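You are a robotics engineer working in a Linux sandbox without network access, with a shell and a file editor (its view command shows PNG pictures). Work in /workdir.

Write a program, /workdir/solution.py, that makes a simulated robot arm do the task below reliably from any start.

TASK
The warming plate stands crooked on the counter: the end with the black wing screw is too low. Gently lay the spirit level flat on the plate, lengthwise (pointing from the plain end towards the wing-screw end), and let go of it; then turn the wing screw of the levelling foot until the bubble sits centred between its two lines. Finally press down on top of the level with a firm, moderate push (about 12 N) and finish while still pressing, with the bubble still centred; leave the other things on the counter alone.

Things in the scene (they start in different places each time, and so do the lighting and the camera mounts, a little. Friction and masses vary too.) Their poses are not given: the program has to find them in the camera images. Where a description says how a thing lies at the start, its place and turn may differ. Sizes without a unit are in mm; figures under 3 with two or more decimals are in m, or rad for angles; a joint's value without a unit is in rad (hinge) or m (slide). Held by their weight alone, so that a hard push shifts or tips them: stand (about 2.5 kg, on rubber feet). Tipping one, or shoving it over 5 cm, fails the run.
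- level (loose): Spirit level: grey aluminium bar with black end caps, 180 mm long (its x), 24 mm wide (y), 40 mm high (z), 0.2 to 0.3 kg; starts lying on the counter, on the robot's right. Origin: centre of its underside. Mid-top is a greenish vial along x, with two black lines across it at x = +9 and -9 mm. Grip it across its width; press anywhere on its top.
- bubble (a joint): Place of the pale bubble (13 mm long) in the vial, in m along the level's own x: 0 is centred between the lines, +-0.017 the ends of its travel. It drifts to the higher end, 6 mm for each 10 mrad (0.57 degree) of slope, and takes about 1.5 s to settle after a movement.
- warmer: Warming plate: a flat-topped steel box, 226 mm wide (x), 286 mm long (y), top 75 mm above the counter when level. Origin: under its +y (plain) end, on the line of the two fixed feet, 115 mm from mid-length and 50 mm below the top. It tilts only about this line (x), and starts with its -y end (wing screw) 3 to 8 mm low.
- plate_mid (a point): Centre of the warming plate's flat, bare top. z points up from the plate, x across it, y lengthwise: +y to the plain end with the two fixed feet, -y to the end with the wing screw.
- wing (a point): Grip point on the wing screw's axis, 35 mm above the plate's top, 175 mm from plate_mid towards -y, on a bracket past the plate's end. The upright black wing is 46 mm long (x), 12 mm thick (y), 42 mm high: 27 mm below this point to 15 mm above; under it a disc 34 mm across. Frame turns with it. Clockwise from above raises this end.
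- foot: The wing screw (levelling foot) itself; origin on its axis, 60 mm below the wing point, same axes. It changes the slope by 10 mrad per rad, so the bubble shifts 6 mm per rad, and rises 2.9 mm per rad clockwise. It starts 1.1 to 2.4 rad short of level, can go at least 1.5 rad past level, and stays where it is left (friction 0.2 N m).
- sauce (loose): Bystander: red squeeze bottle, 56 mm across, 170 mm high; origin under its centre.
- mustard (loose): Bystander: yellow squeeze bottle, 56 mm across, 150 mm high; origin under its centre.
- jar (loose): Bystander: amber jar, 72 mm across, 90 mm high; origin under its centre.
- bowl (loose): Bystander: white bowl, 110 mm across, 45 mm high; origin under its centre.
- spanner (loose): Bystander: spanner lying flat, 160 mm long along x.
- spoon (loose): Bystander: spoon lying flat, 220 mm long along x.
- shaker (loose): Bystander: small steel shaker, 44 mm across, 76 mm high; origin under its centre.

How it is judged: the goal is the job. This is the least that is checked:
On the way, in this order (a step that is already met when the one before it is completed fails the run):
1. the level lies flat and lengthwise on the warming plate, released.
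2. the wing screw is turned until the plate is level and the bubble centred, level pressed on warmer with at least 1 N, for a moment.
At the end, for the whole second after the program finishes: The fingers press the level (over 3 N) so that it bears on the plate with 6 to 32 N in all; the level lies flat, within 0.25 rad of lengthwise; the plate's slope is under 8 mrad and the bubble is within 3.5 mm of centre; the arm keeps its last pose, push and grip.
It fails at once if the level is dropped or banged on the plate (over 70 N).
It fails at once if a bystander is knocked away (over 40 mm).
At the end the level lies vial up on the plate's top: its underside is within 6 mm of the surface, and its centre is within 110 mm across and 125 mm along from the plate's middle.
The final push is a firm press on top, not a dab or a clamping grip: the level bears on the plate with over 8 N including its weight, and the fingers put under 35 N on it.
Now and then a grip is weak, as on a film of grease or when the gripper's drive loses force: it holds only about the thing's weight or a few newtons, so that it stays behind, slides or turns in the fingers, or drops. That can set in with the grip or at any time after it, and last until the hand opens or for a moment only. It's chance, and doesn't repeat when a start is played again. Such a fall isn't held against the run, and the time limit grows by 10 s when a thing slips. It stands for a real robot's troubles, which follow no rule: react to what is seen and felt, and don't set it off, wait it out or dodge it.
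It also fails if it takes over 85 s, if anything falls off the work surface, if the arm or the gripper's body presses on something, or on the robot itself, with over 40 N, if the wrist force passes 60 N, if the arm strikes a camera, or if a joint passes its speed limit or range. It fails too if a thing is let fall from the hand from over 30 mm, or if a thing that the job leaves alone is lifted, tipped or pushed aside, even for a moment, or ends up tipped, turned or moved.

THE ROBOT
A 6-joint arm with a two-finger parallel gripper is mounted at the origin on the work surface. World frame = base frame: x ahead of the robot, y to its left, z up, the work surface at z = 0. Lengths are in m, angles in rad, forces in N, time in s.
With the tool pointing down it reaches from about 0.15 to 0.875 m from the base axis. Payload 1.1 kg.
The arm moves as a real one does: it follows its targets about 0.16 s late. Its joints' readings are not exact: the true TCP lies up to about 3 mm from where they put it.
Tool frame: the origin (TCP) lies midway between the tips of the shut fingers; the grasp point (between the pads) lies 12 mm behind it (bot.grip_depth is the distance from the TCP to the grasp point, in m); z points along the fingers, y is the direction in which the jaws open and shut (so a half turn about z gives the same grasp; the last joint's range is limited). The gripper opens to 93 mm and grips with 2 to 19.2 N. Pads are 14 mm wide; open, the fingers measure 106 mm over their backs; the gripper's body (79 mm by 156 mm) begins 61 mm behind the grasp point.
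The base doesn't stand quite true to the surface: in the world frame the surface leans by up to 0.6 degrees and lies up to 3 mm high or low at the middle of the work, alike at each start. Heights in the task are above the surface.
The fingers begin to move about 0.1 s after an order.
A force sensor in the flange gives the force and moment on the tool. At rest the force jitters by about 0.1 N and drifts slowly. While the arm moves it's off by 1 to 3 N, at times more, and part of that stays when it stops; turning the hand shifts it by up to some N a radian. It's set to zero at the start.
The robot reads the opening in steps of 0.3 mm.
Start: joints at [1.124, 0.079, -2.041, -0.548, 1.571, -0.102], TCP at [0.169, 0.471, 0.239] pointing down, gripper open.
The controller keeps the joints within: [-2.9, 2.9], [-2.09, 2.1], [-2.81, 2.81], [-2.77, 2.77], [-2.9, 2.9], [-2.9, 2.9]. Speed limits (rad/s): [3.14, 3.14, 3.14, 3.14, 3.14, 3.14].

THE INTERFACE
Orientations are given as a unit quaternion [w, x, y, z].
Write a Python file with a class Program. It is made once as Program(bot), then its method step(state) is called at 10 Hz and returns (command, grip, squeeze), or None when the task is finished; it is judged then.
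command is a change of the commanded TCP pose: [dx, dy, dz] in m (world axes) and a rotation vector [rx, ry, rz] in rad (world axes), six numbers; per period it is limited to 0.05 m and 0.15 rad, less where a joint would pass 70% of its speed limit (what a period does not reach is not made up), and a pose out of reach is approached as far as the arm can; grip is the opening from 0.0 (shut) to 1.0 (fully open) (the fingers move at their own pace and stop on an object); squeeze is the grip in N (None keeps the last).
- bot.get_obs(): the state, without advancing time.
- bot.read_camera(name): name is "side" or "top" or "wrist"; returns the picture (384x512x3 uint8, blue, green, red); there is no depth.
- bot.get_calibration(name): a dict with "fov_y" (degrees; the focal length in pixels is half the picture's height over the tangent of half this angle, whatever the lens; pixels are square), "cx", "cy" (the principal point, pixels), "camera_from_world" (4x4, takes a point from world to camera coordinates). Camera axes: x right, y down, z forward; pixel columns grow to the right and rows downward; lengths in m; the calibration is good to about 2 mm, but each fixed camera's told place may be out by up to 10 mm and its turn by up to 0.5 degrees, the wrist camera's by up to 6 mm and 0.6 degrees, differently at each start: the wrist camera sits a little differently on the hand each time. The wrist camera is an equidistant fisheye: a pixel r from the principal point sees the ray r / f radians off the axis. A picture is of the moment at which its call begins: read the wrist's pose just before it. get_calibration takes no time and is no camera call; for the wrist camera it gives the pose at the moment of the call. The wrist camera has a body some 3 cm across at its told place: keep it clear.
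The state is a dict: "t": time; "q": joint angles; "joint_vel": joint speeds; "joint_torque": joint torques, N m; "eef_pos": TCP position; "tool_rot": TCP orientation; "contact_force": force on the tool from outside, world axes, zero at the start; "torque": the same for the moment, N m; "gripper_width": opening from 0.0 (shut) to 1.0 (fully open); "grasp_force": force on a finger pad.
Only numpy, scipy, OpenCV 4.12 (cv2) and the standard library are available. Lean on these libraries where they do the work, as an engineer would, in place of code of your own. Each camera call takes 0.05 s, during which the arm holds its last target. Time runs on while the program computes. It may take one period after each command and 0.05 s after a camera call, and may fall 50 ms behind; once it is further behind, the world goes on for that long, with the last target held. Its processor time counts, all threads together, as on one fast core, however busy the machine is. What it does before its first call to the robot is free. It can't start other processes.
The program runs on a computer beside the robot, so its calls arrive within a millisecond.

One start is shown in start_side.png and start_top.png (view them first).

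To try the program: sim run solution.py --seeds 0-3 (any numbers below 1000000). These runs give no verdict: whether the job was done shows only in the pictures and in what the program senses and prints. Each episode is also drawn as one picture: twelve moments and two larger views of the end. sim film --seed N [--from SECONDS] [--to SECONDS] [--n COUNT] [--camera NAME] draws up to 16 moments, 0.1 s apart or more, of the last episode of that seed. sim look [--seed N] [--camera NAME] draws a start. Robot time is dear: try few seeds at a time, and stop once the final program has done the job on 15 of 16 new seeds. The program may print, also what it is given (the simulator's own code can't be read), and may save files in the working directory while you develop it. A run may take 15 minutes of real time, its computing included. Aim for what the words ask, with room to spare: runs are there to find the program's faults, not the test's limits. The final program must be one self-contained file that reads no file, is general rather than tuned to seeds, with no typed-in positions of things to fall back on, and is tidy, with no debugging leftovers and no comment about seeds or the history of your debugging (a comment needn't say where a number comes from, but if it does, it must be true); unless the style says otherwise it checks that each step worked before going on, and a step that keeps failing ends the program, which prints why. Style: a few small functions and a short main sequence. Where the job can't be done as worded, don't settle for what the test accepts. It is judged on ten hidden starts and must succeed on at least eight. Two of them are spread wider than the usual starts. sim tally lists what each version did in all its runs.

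```bash
cd /workdir; ls -la; sim --help; nproc
```

View /workdir/start_side.png

View /workdir/start_top.png

```text
total 556
drwxr-xr-x  3 agent agent   4096 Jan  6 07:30 .
drwxr-xr-x 23 root  root    4096 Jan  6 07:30 ..
drwxr-xr-x  2 agent agent   4096 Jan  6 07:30 pics
-rw-r--r--  1 agent agent 314720 Jan  1  1970 start_side.png
-rw-r--r--  1 agent agent 238488 Jan  1  1970 start_top.png
usage: sim [-h] {run,look,film,tally} ...

positional arguments:
  {run,look,film,tally}

options:
  -h, --help            show this help message and exit
4
```

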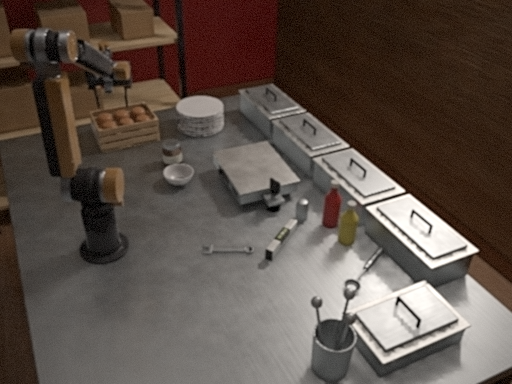

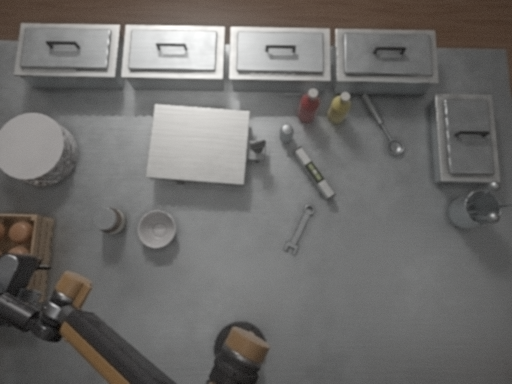

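```bash
cd /workdir; for c in run look film tally; do sim $c --help; done; sim look --seed 1; sim look --seed 1 --camera wrist; ls pics; python3 -c "import numpy,scipy,cv2,sys;print(sys.version,numpy.__version__,scipy.__version__)"
```

```text
usage: sim run [-h] [--seeds SEEDS] [--film] program

positional arguments:
  program

options:
  -h, --help     show this help message and exit
  --seeds SEEDS
  --film
usage: sim look [-h] [--seed SEED] [--camera CAMERA]

options:
  -h, --help       show this help message and exit
  --seed SEED
  --camera CAMERA
usage: sim film [-h] [--seed SEED] [--from START] [--to STOP] [--n N]
                [--camera CAMERA]

options:
  -h, --help       show this help message and exit
  --seed SEED
  --from START
  --to STOP
  --n N
  --camera CAMERA
usage: sim tally [-h] [program]

positional arguments:
  program

options:
  -h, --help  show this help message and exit
picture: /workdir/pics/look_1.png
picture: /workdir/pics/look_2.png
look_1.png
look_2.png
3.13.15 (main, Aug  5 2026, 12:25:43) [GCC 15.3.0] 2.3.5 1.16.1
```

View /workdir/pics/look_1.png

View /workdir/pics/look_2.png

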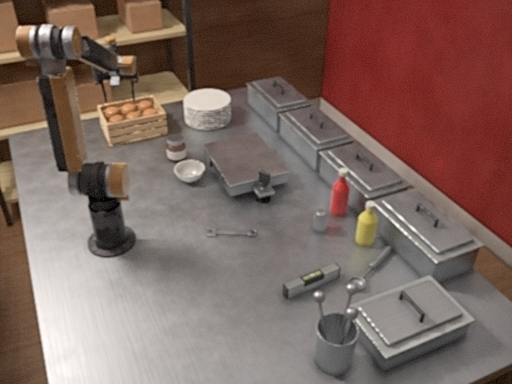

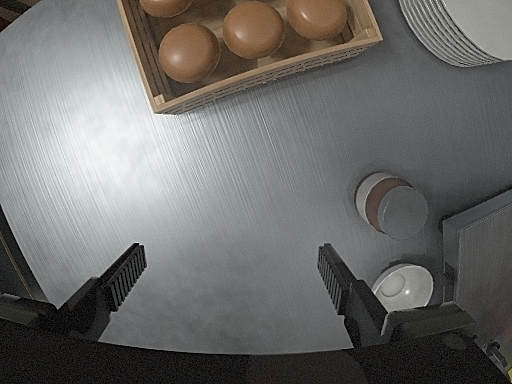

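```bash
cd /workdir; mkdir -p data; cat > cap.py <<'E'
import pickle, time, os, numpy as np
class Program:
    def __init__(s, bot): s.bot=bot
    def step(s, st):
        d={'st':st,'gd':s.bot.grip_depth}
        for c in ('top','side','wrist'):
            d[c]=(s.bot.get_calibration(c), s.bot.read_camera(c))
        n=len(os.listdir('/workdir/data'))
        pickle.dump(d,open(f'/workdir/data/s_{time.time():.3f}.pkl','wb'))
        np.set_printoptions(precision=4,suppress=True)
        print(st, {c:d[c][0] for c in ('top','side','wrist')})
        return None
E
time sim run cap.py --seeds 0-1; ls data pics
```

```text
seed 0: ran (1.45 s)
  peaks (forces smoothed over 0.04 s; joint_speed as a share of its limit): {'wrist_N': 0.01, 'joint_speed': 0.0}
  printed:
    {'t': 0.0, 'q': array([ 1.1237,  0.0792, -2.0417, -0.5476,  1.5708, -0.1023]), 'joint_vel': array([ 0.0007, -0.0003, -0.0018, -0.    , -0.0009, -0.0001]), 'joint_torque': array([ 0.0293, -9.8182,  8.5176, -1.663 , -0.0042,  0.0014]), 'eef_pos': array([0.1687, 0.47  , 0.2376]), 'tool_rot': array([ 0.0006,  0.8179,  0.5753, -0.0011]), 'contact_force': array([0., 0., 0.]), 'torque': array([-0.    , -0.0005,  0.0003]), 'grasp_force': 0.0, 'gripper_width': 1.0011168384879725} {'top': {'fov_y': 50.749659683081084, 'cx': 259.24990138301837, 'cy': 189.51014292248294, 'camera_from_world': array([[ 0.0197, -0.9998,  0.0066, -0.0461],
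           [-0.9784, -0.0207, -0.2056,  0.4668],
           [ 0.2057, -0.0024, -0.9786,  1.1541],
           [ 0.    ,  0.    ,  0.    ,  1.    ]])}, 'side': {'fov_y': 40.32160502653975, 'cx': 244.1585330968147, 'cy': 185.46129388325673, 'camera_from_world': array([[ 0.9017, -0.4321, -0.012 , -0.4239],
           [-0.2647, -0.53  , -0.8057,  0.1726],
           [ 0.3418,  0.7297, -0.5923,  1.648 ],
           [ 0.    ,  0.    ,  0.    ,  1.    ]])}, 'wrist': {'fov_y': 65.70646984690485, 'cx': 250.7811395541464, 'cy': 198.16671338751814, 'camera_from_world': array([[ 0.941 , -0.3383, -0.0007, -0.0056],
           [-0.3266, -0.9088,  0.2596,  0.448 ],
           [-0.0885, -0.2441, -0.9657,  0.5132],
           [ 0.    ,  0.    ,  0.    ,  1.    ]])}}
seed 1: ran (1.45 s)
  peaks (forces smoothed over 0.04 s; joint_speed as a share of its limit): {'wrist_N': 0.01, 'joint_speed': 0.0}
  printed:
    {'t': 0.0, 'q': array([ 1.1237,  0.0793, -2.0417, -0.5476,  1.5708, -0.1023]), 'joint_vel': array([-0.0003,  0.0003, -0.0016,  0.0005,  0.0018,  0.0011]), 'joint_torque': array([ 0.0301, -9.8228,  8.5194, -1.6625, -0.0003,  0.0032]), 'eef_pos': array([0.1687, 0.47  , 0.2376]), 'tool_rot': array([ 0.0006,  0.8179,  0.5753, -0.0011]), 'contact_force': array([0., 0., 0.]), 'torque': array([0.0058, 0.0039, 0.0022]), 'grasp_force': 0.0, 'gripper_width': 1.0011168384879725} {'top': {'fov_y': 50.749659683081084, 'cx': 259.24990138301837, 'cy': 189.51014292248294, 'camera_from_world': array([[-0.1191, -0.9929, -0.0008,  0.0151],
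           [-0.97  ,  0.1165, -0.2135,  0.4667],
           [ 0.2121, -0.0246, -0.9769,  1.1307],
           [ 0.    ,  0.    ,  0.    ,  1.    ]])}, 'side': {'fov_y': 40.32160502653975, 'cx': 244.1585330968147, 'cy': 185.46129388325673, 'camera_from_world': array([[ 0.9122, -0.4098, -0.0039, -0.4189],
           [-0.2443, -0.5362, -0.808 ,  0.1693],
           [ 0.329 ,  0.738 , -0.5892,  1.6482],
           [ 0.    ,  0.    ,  0.    ,  1.    ]])}, 'wrist': {'fov_y': 65.70646984690485, 'cx': 250.7811395541464, 'cy': 198.16671338751814, 'camera_from_world': array([[ 0.941 , -0.3383, -0.0007, -0.0056],
           [-0.3266, -0.9088,  0.2596,  0.448 ],
           [-0.0885, -0.2441, -0.9657,  0.5132],
           [ 0.    ,  0.    ,  0.    ,  1.    ]])}}
2 run
data:
s_1799220720.441.pkl
s_1799220720.890.pkl

pics:
look_1.png
look_2.png

real	0m2.291s
user	0m0.012s
sys	0m0.012s
```

```bash
cd /workdir; sed -i '/print(st/d' cap.py; sim run cap.py --seeds 2-23 >/dev/null; cat > mont.py <<'E'
import pickle,glob,cv2,numpy as np
D=[pickle.load(open(f,'rb')) for f in sorted(glob.glob('data/s_*.pkl'))]
print(len(D))
for k in range(2):
  ims=[d['top'][1] for d in D[12*k:12*k+12]]
  cv2.imwrite(f'm{k}.png',np.vstack([np.hstack(ims[i:i+3]) for i in range(0,12,3)]))
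from scipy.spatial.transform import Rotation as R
np.set_printoptions(precision=4,suppress=True)
for d in D[:3]:
  s=d['st'];T=np.eye(4);T[:3,:3]=R.from_quat(s['tool_rot'],scalar_first=True).as_matrix();T[:3,3]=s['eef_pos']
  print(np.linalg.inv(d['wrist'][0]['camera_from_world']@T)); print(np.linalg.inv(d['top'][0]['camera_from_world'])[:3,3],np.linalg.inv(d['side'][0]['camera_from_world'])[:3,3])
E
python3 mont.py
```

View /workdir/m0.png

View /workdir/m1.png

```text
24
[[-0.0004 -0.9664 -0.2572  0.0662]
 [ 1.     -0.0002 -0.0005  0.0061]
 [ 0.0004 -0.2572  0.9664 -0.1419]
 [ 0.      0.      0.      1.    ]]
[ 0.2147 -0.0116  1.2043] [-0.1187 -1.2972  1.1063]
[[-0.0004 -0.9664 -0.2572  0.0662]
 [ 1.     -0.0003 -0.0005  0.0061]
 [ 0.0004 -0.2572  0.9664 -0.1419]
 [ 0.      0.      0.      1.    ]]
[ 0.2203 -0.0337  1.2257] [-0.1353 -1.2942  1.11  ]
[[-0.0004 -0.9663 -0.2572  0.0662]
 [ 1.     -0.0003 -0.0005  0.0061]
 [ 0.0004 -0.2572  0.9663 -0.1419]
 [ 0.      0.      0.      1.    ]]
[ 0.2206 -0.0337  1.2353] [-0.131  -1.2979  1.1268]
```

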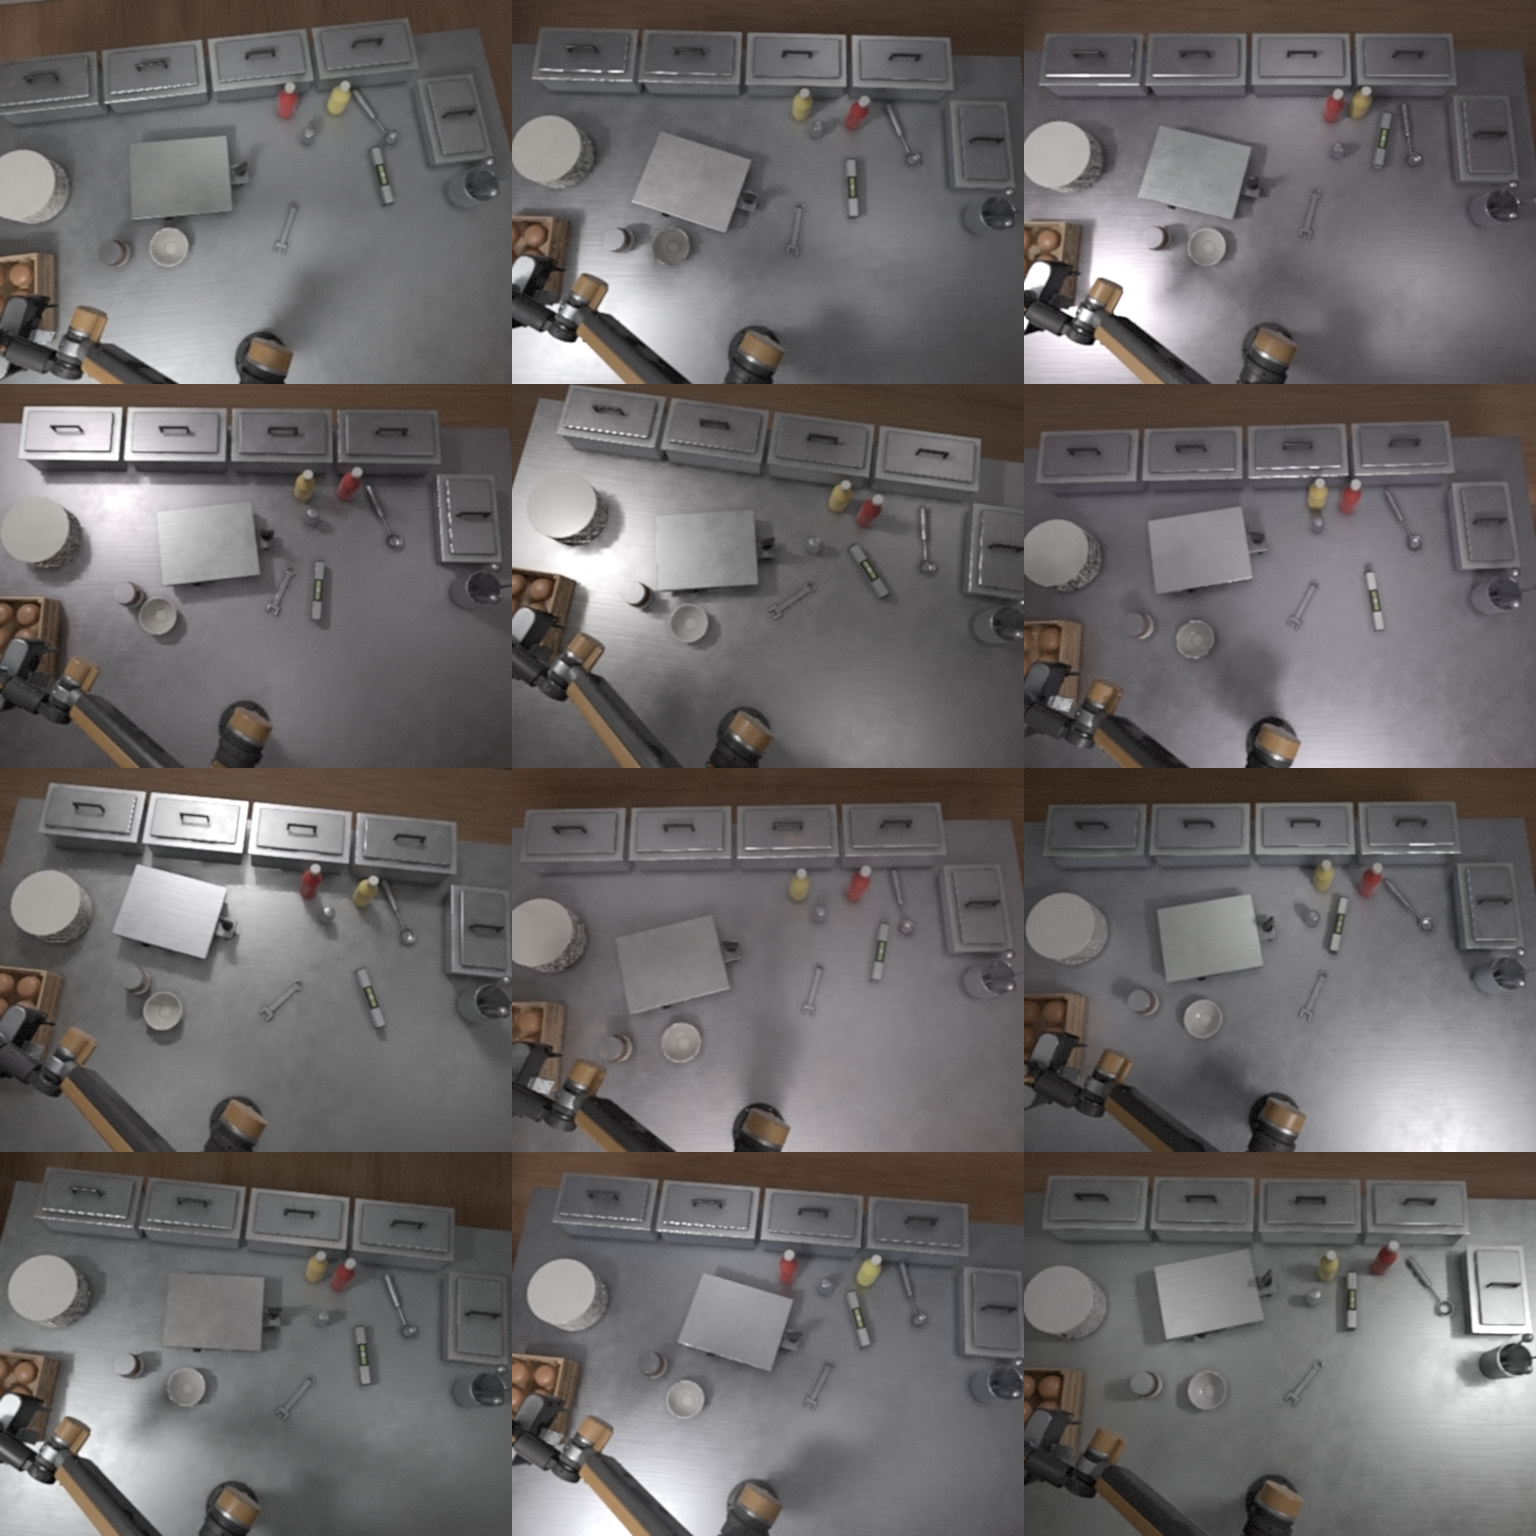

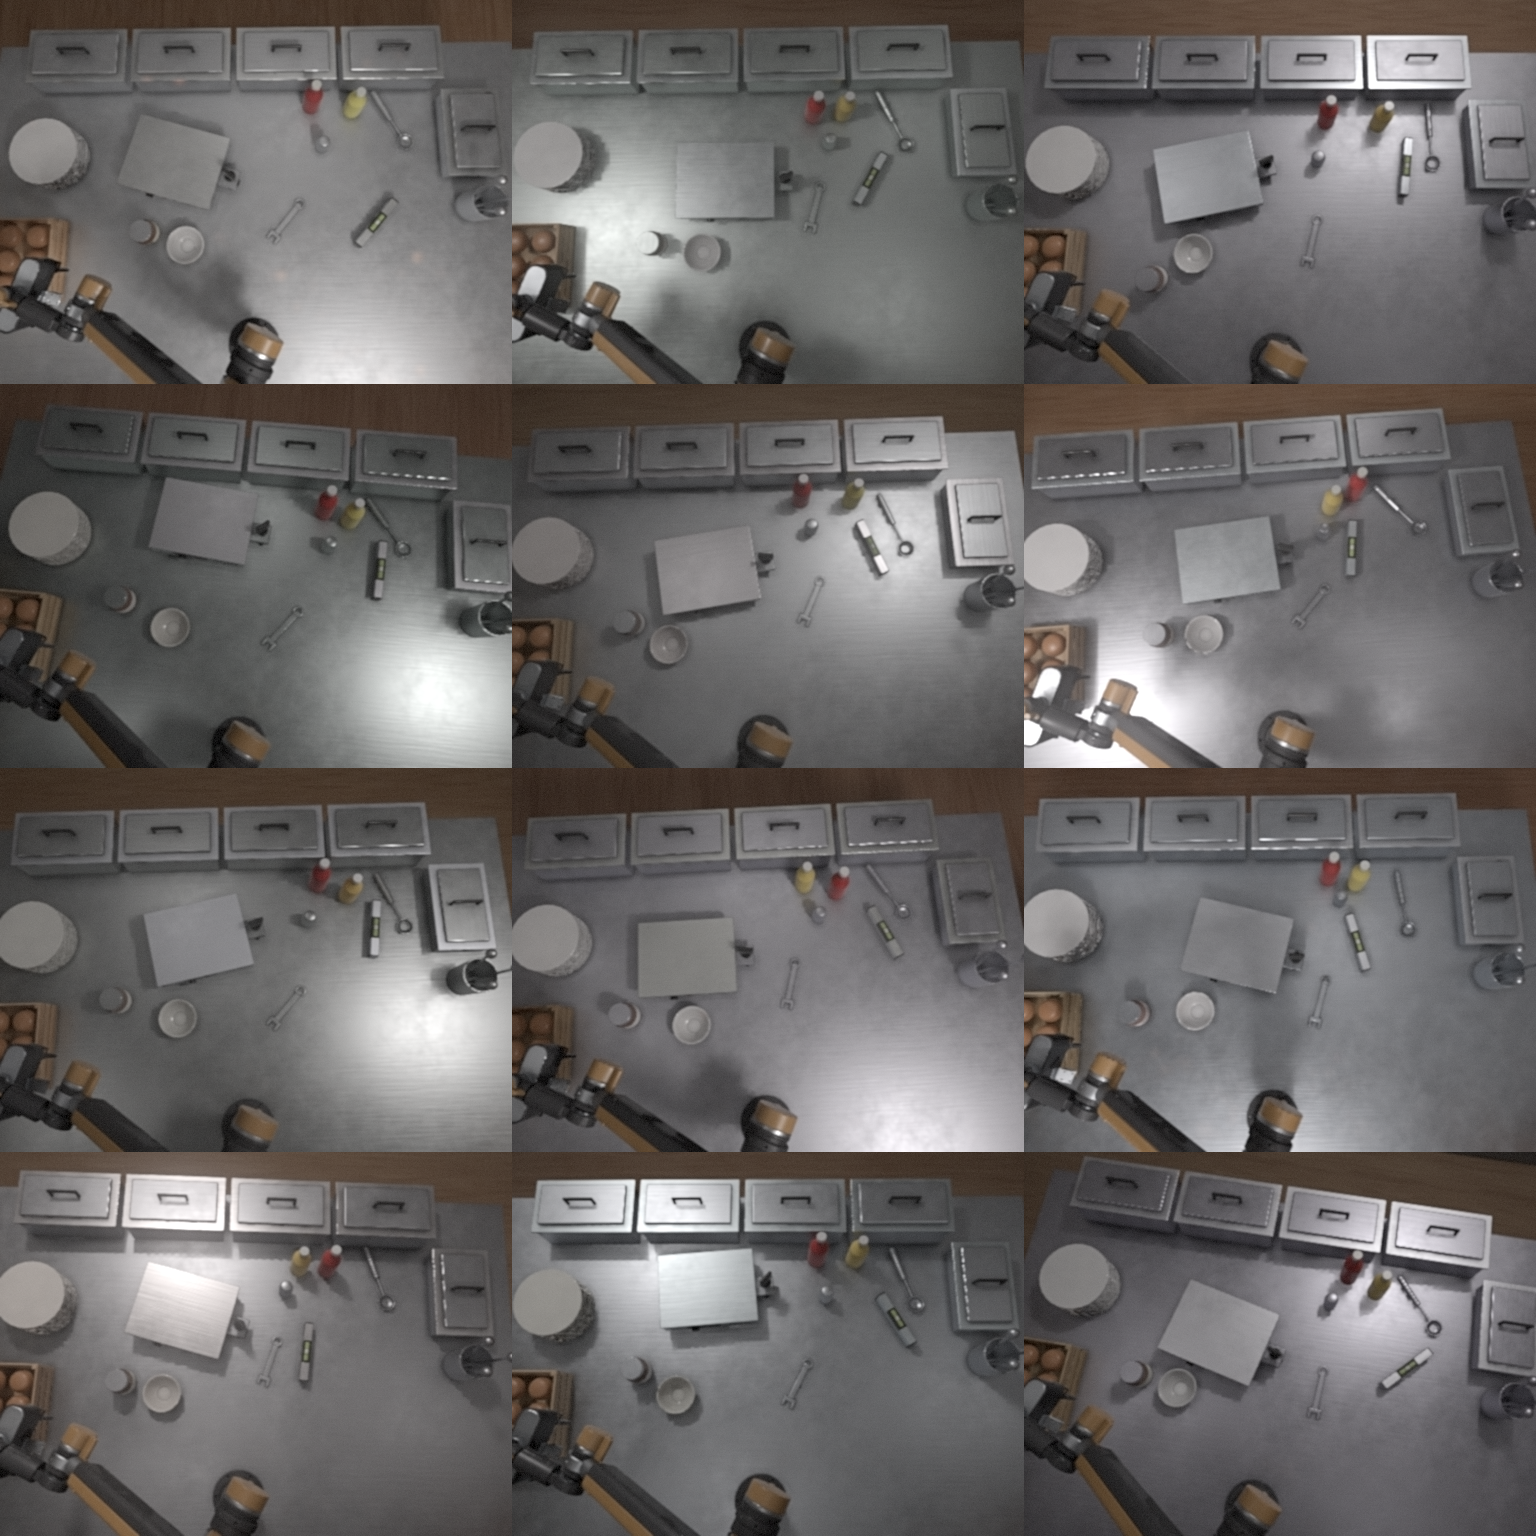

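```bash
cd /workdir; cat > z.py <<'E'
import pickle,glob,cv2,numpy as np
D=[pickle.load(open(f,'rb')) for f in sorted(glob.glob('data/s_*.pkl'))]
ims=[cv2.resize(d['top'][1][70:250,220:420],None,fx=2.5,fy=2.5,interpolation=cv2.INTER_CUBIC) for d in [D[i] for i in (0,2,7,11,16,17)]]
cv2.imwrite('m0.png',np.vstack([np.hstack(ims[i:i+3]) for i in range(0,6,3)]))
ims=[cv2.resize(d['wrist'][1][200:340,70:410],None,fx=1.5,fy=1.5,interpolation=cv2.INTER_CUBIC) for d in D[:18]]
cv2.imwrite('m1.png',np.vstack([np.hstack(ims[i:i+3]) for i in range(0,18,3)]))
E
python3 z.py
```

View /workdir/m0.png

View /workdir/m1.png

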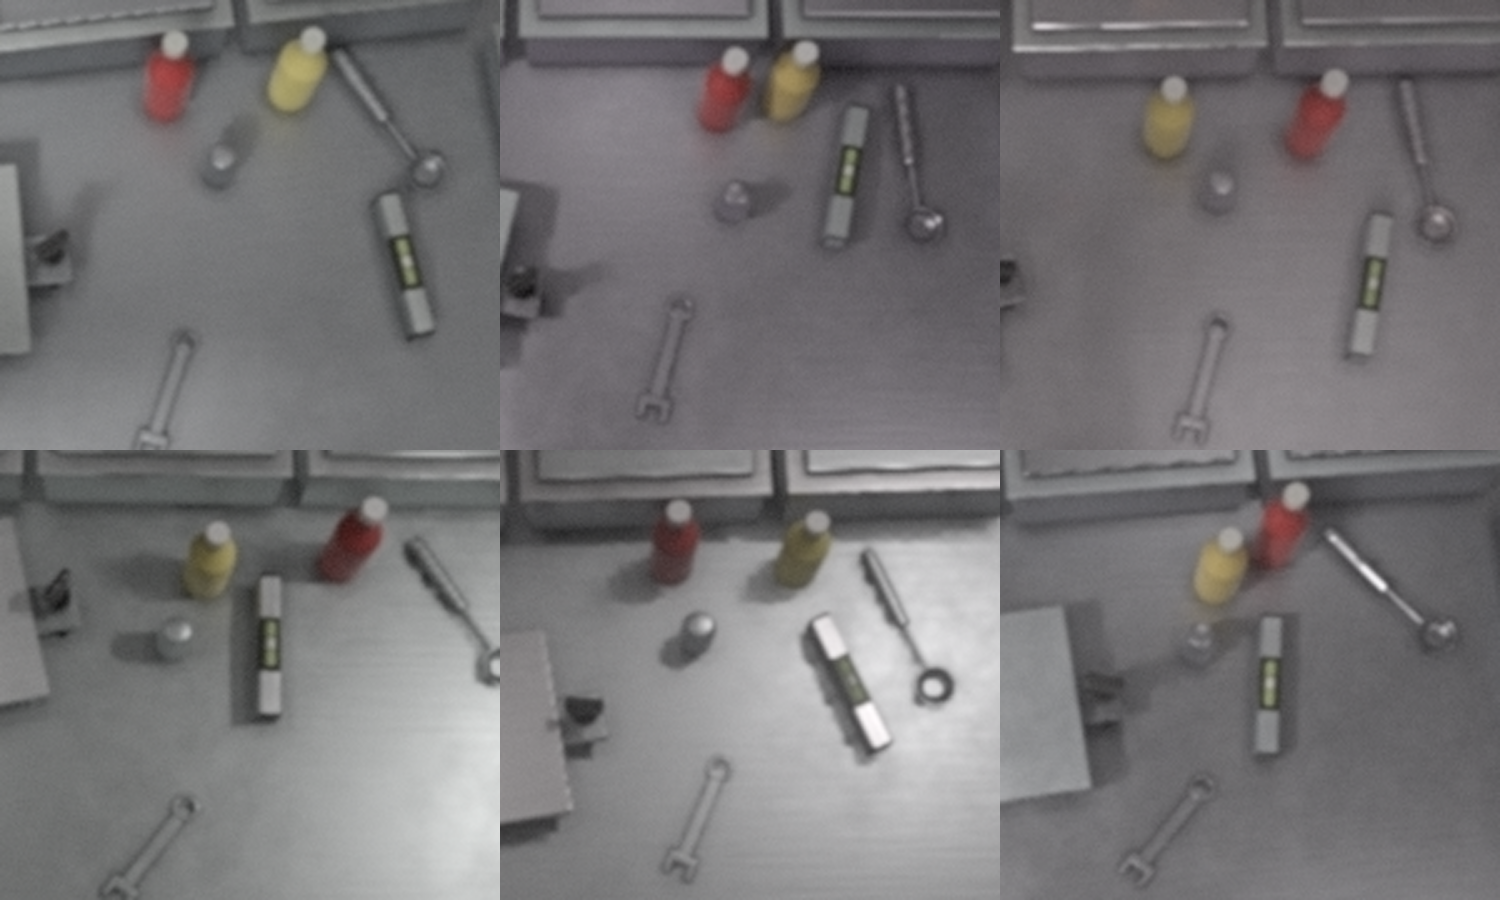

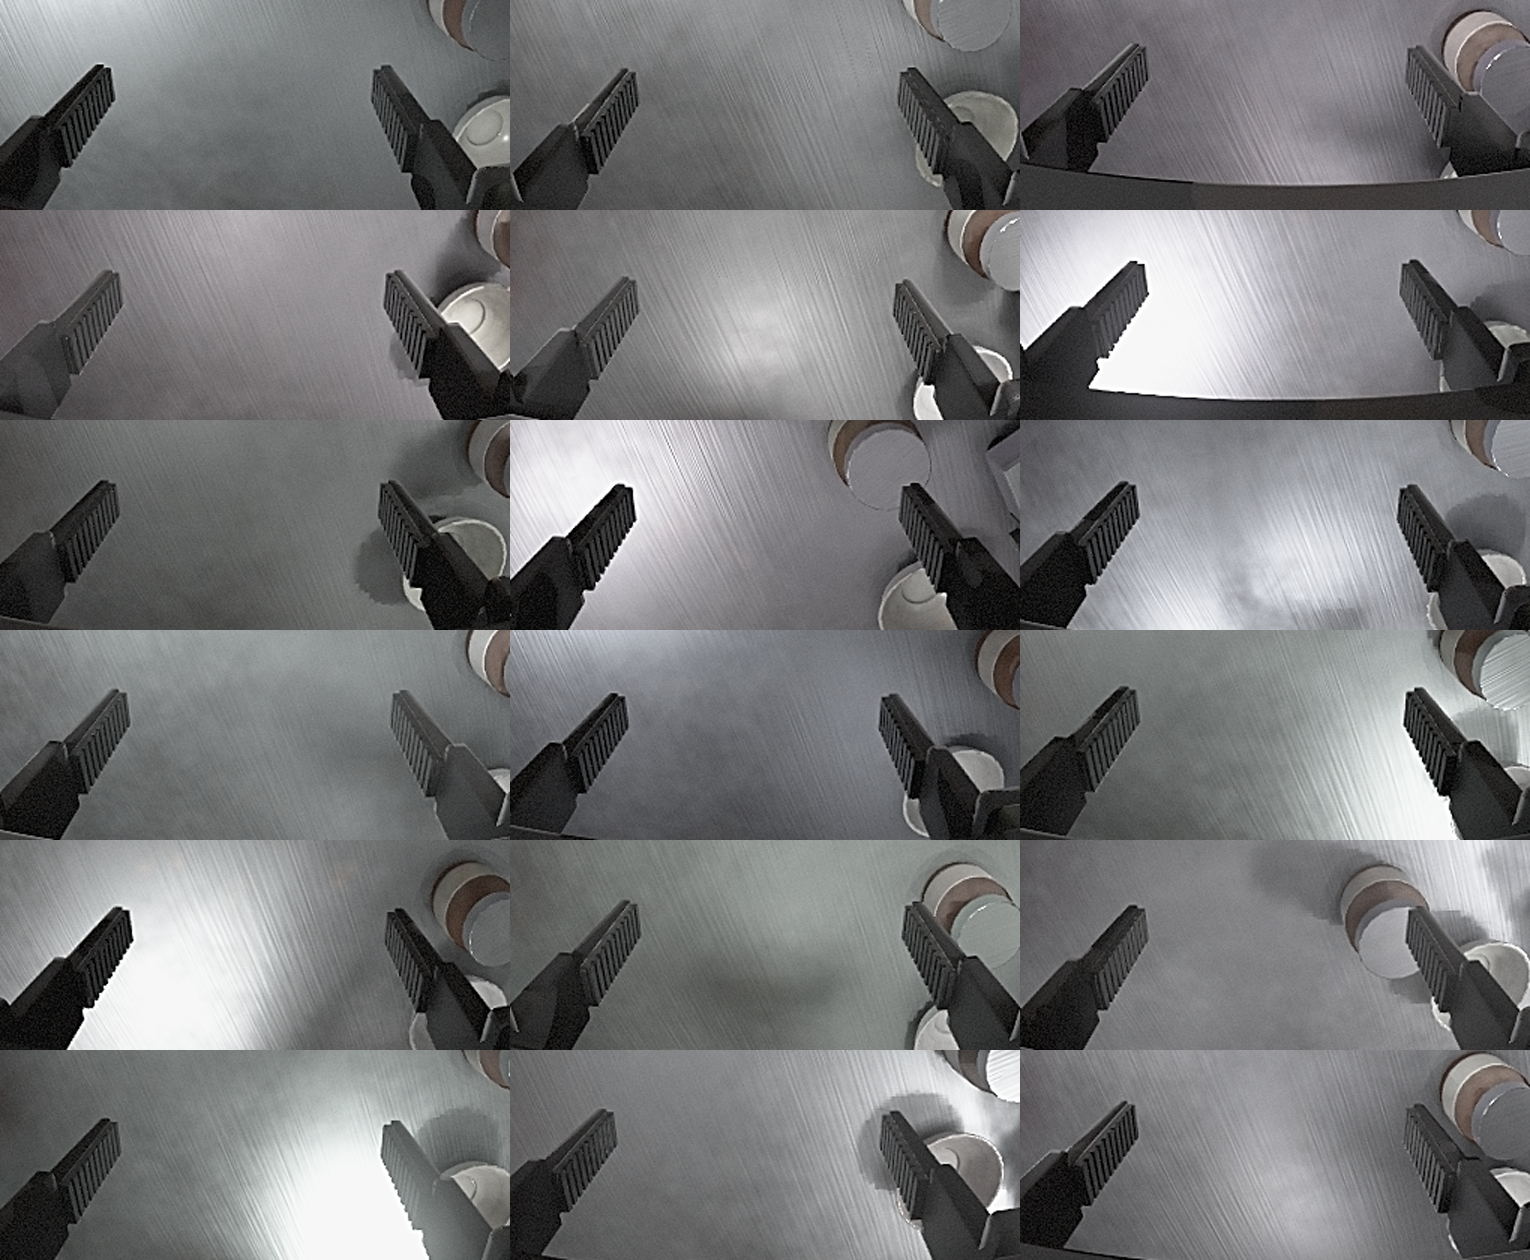

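```bash
cd /workdir; cat > vis.py <<'E'
import cv2, numpy as np
from scipy import ndimage, optimize
from scipy.spatial.transform import Rotation

class View:
    def __init__(self, calib, image, fisheye):
        self.image=image; self.fisheye=fisheye
        self.T=np.array(calib['camera_from_world'])
        self.f=image.shape[0]/2/np.tan(np.radians(calib['fov_y'])/2)
        self.c=np.array([calib['cx'],calib['cy']])
        self.eye=-self.T[:3,:3].T@self.T[:3,3]
    def project(self,pts):
        p=pts@self.T[:3,:3].T+self.T[:3,3]
        if not self.fisheye: return self.c+self.f*p[...,:2]/p[...,2:]
        r=np.hypot(p[...,:1],p[...,1:2])+1e-12
        return self.c+self.f*np.arctan2(r,p[...,2:])*p[...,:2]/r
    def patch(self,centre,yaw,half,res):
        u,v=(np.arange(-round(h/res),round(h/res)+1)*res for h in half)
        pts=np.asarray(centre)+u[None,:,None]*axis(yaw)+v[:,None,None]*axis(yaw+np.pi/2)
        px=self.project(pts).astype(np.float32)
        return cv2.remap(self.image,px,None,cv2.INTER_LINEAR,borderMode=cv2.BORDER_REPLICATE).astype(np.float32)
def axis(yaw): return np.array([np.cos(yaw),np.sin(yaw),0.])
def shift(a,du,dv):
    return np.roll(a,(-dv,-du),(0,1))
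def find_plate(view):
    res=0.003; c=np.array([0.52,0.1,0.072]); best=(-1,)
    w,l=round(.113/res),round(.143/res)
    for yaw in np.arange(-0.8,0.8,0.02):
        g=np.log(view.patch(c,yaw,(0.4,0.48),res).mean(2)+10)
        gu=np.minimum(np.abs(cv2.blur(shift(g,1,0)-shift(g,-1,0),(1,11))),0.12)
        gv=np.minimum(np.abs(cv2.blur(shift(g,0,1)-shift(g,0,-1),(11,1))),0.12)
        eu=np.sqrt(cv2.blur(gu,(1,2*l-9))); ev=np.sqrt(cv2.blur(gv,(2*w-9,1)))
        rough=cv2.blur(gu+gv,(2*w-11,2*l-11))
        s=shift(eu,w,0)+shift(eu,-w,0)+shift(ev,0,l)+shift(ev,0,-l)-8*rough
        s=s[l:-l,w:-w]
        _,m,_,(i,j)=cv2.minMaxLoc(s)
        if m>best[0]: best=(m,c+(i-s.shape[1]//2)*res*axis(yaw)+(j-s.shape[0]//2)*res*axis(yaw+np.pi/2),yaw)
    return best
def green(p):
    b,g,r=cv2.split(p)
    return (g-b-2*np.maximum(r-g,0))
def find_level(view,c=np.array([0.47,-0.2,0.04]),half=0.48):
    res=0.003; best=(-1,)
    for yaw in np.arange(-np.pi/2,np.pi/2,0.08):
        p=view.patch(c,yaw,(half,half),res)
        gr=cv2.blur(green(p),(15,3)); 
        ridge=gr-np.maximum(shift(gr,0,4),shift(gr,0,-4))
        g=p.mean(2); bar=cv2.blur(g,(11,5)); 
        s=ridge
        _,m,_,(i,j)=cv2.minMaxLoc(s)
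        if m>best[0]: best=(m,c+(i-s.shape[1]//2)*res*axis(yaw)+(j-s.shape[0]//2)*res*axis(yaw+np.pi/2),yaw)
    return best
if __name__=='__main__':
    import pickle,glob,time
    np.set_printoptions(precision=3,suppress=True)
    D=[pickle.load(open(f,'rb')) for f in sorted(glob.glob('data/s_*.pkl'))]
    ims=[]
    for d in D:
        v=View(*d['top'],False); t=time.process_time()
        P=find_plate(v); t1=time.process_time();L=find_level(v); print(np.round(P[0],2),P[1],round(P[2],2),'|',round(L[0],1),L[1],round(L[2],2),round(t1-t,2),round(time.process_time()-t1,2))
        im=v.image.copy()
        for (s,c,y),h in((P,(.113,.143)),(L,(.09,.012))):
            q=np.array([c+a*h[0]*axis(y)+b*h[1]*axis(y+np.pi/2) for a,b in((1,1),(1,-1),(-1,-1),(-1,1))])
            cv2.polylines(im,[np.int32(v.project(q).round())],True,(0,0,255))
        ims.append(im[60:280,90:440])
    cv2.imwrite('m0.png',np.vstack([np.hstack(ims[i:i+4]) for i in range(0,24,4)]))
E
python3 vis.py
```

View /workdir/m0.png

```text
1.28 [0.528 0.181 0.072] -0.02 | 13.1 [ 0.469 -0.408  0.04 ] 0.11 0.44 0.25
1.27 [0.487 0.195 0.072] -0.3 | 12.1 [ 0.484 -0.279  0.04 ] -0.05 0.44 0.23
1.27 [0.513 0.21  0.072] -0.24 | 13.2 [ 0.616 -0.355  0.04 ] -0.13 0.42 0.24
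1.1 [0.531 0.111 0.072] 0.14 | 12.7 [ 0.402 -0.22   0.04 ] 0.03 0.43 0.22
1.07 [0.502 0.191 0.072] 0.2 | 10.9 [ 0.521 -0.294  0.04 ] 0.67 0.43 0.23
1.31 [0.56  0.203 0.072] 0.14 | 17.2 [ 0.391 -0.313  0.04 ] 0.19 0.45 0.24
1.26 [0.583 0.263 0.072] -0.16 | 13.4 [ 0.766 -0.16   0.04 ] -0.45 0.41 0.23
1.29 [0.465 0.238 0.072] 0.24 | 14.6 [ 0.498 -0.372  0.04 ] -0.21 0.43 0.24
1.3 [0.525 0.183 0.072] 0.16 | 11.7 [ 0.569 -0.21   0.04 ] -0.13 0.42 0.23
1.19 [0.561 0.12  0.072] 0.06 | 11.2 [ 0.478 -0.332  0.04 ] 0.27 0.42 0.23
1.31 [0.517 0.101 0.072] -0.22 | 14.1 [ 0.565 -0.264  0.04 ] 0.27 0.46 0.24
1.28 [0.589 0.205 0.072] 0.22 | 9.9 [ 0.585 -0.224  0.04 ] 0.03 0.45 0.24
1.27 [0.522 0.237 0.072] -0.28 | 14.3 [ 0.34  -0.365  0.04 ] -0.61 0.42 0.24
1.02 [0.49  0.115 0.072] 0.0 | 8.1 [ 0.5  -0.32  0.04] -0.61 0.46 0.26
1.28 [0.513 0.212 0.072] 0.22 | 17.9 [ 0.754 -0.15   0.04 ] -0.21 0.43 0.25
1.2 [0.613 0.16  0.072] -0.1 | 10.0 [ 0.519 -0.379  0.04 ] -0.13 0.43 0.25
1.28 [0.494 0.154 0.072] 0.14 | 7.4 [ 0.773 -0.135  0.04 ] 0.27 0.43 0.25
1.28 [0.511 0.132 0.072] 0.08 | 13.0 [ 0.525 -0.245  0.04 ] -0.05 0.44 0.24
1.2 [0.544 0.145 0.072] 0.22 | 10.6 [ 0.574 -0.392  0.04 ] -0.05 0.41 0.25
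1.31 [0.485 0.207 0.072] 0.02 | 10.3 [ 0.542 -0.408  0.04 ] 0.43 0.43 0.24
1.26 [0.494 0.097 0.072] -0.26 | 13.4 [ 0.502 -0.258  0.04 ] 0.19 0.43 0.26
1.17 [0.549 0.192 0.072] -0.24 | 12.4 [ 0.439 -0.183  0.04 ] 0.03 0.43 0.24
1.17 [0.611 0.157 0.072] 0.1 | 11.3 [ 0.519 -0.408  0.04 ] 0.43 0.43 0.25
1.31 [0.472 0.17  0.072] -0.24 | 14.6 [ 0.773 -0.2    0.04 ] -0.13 0.46 0.25
```

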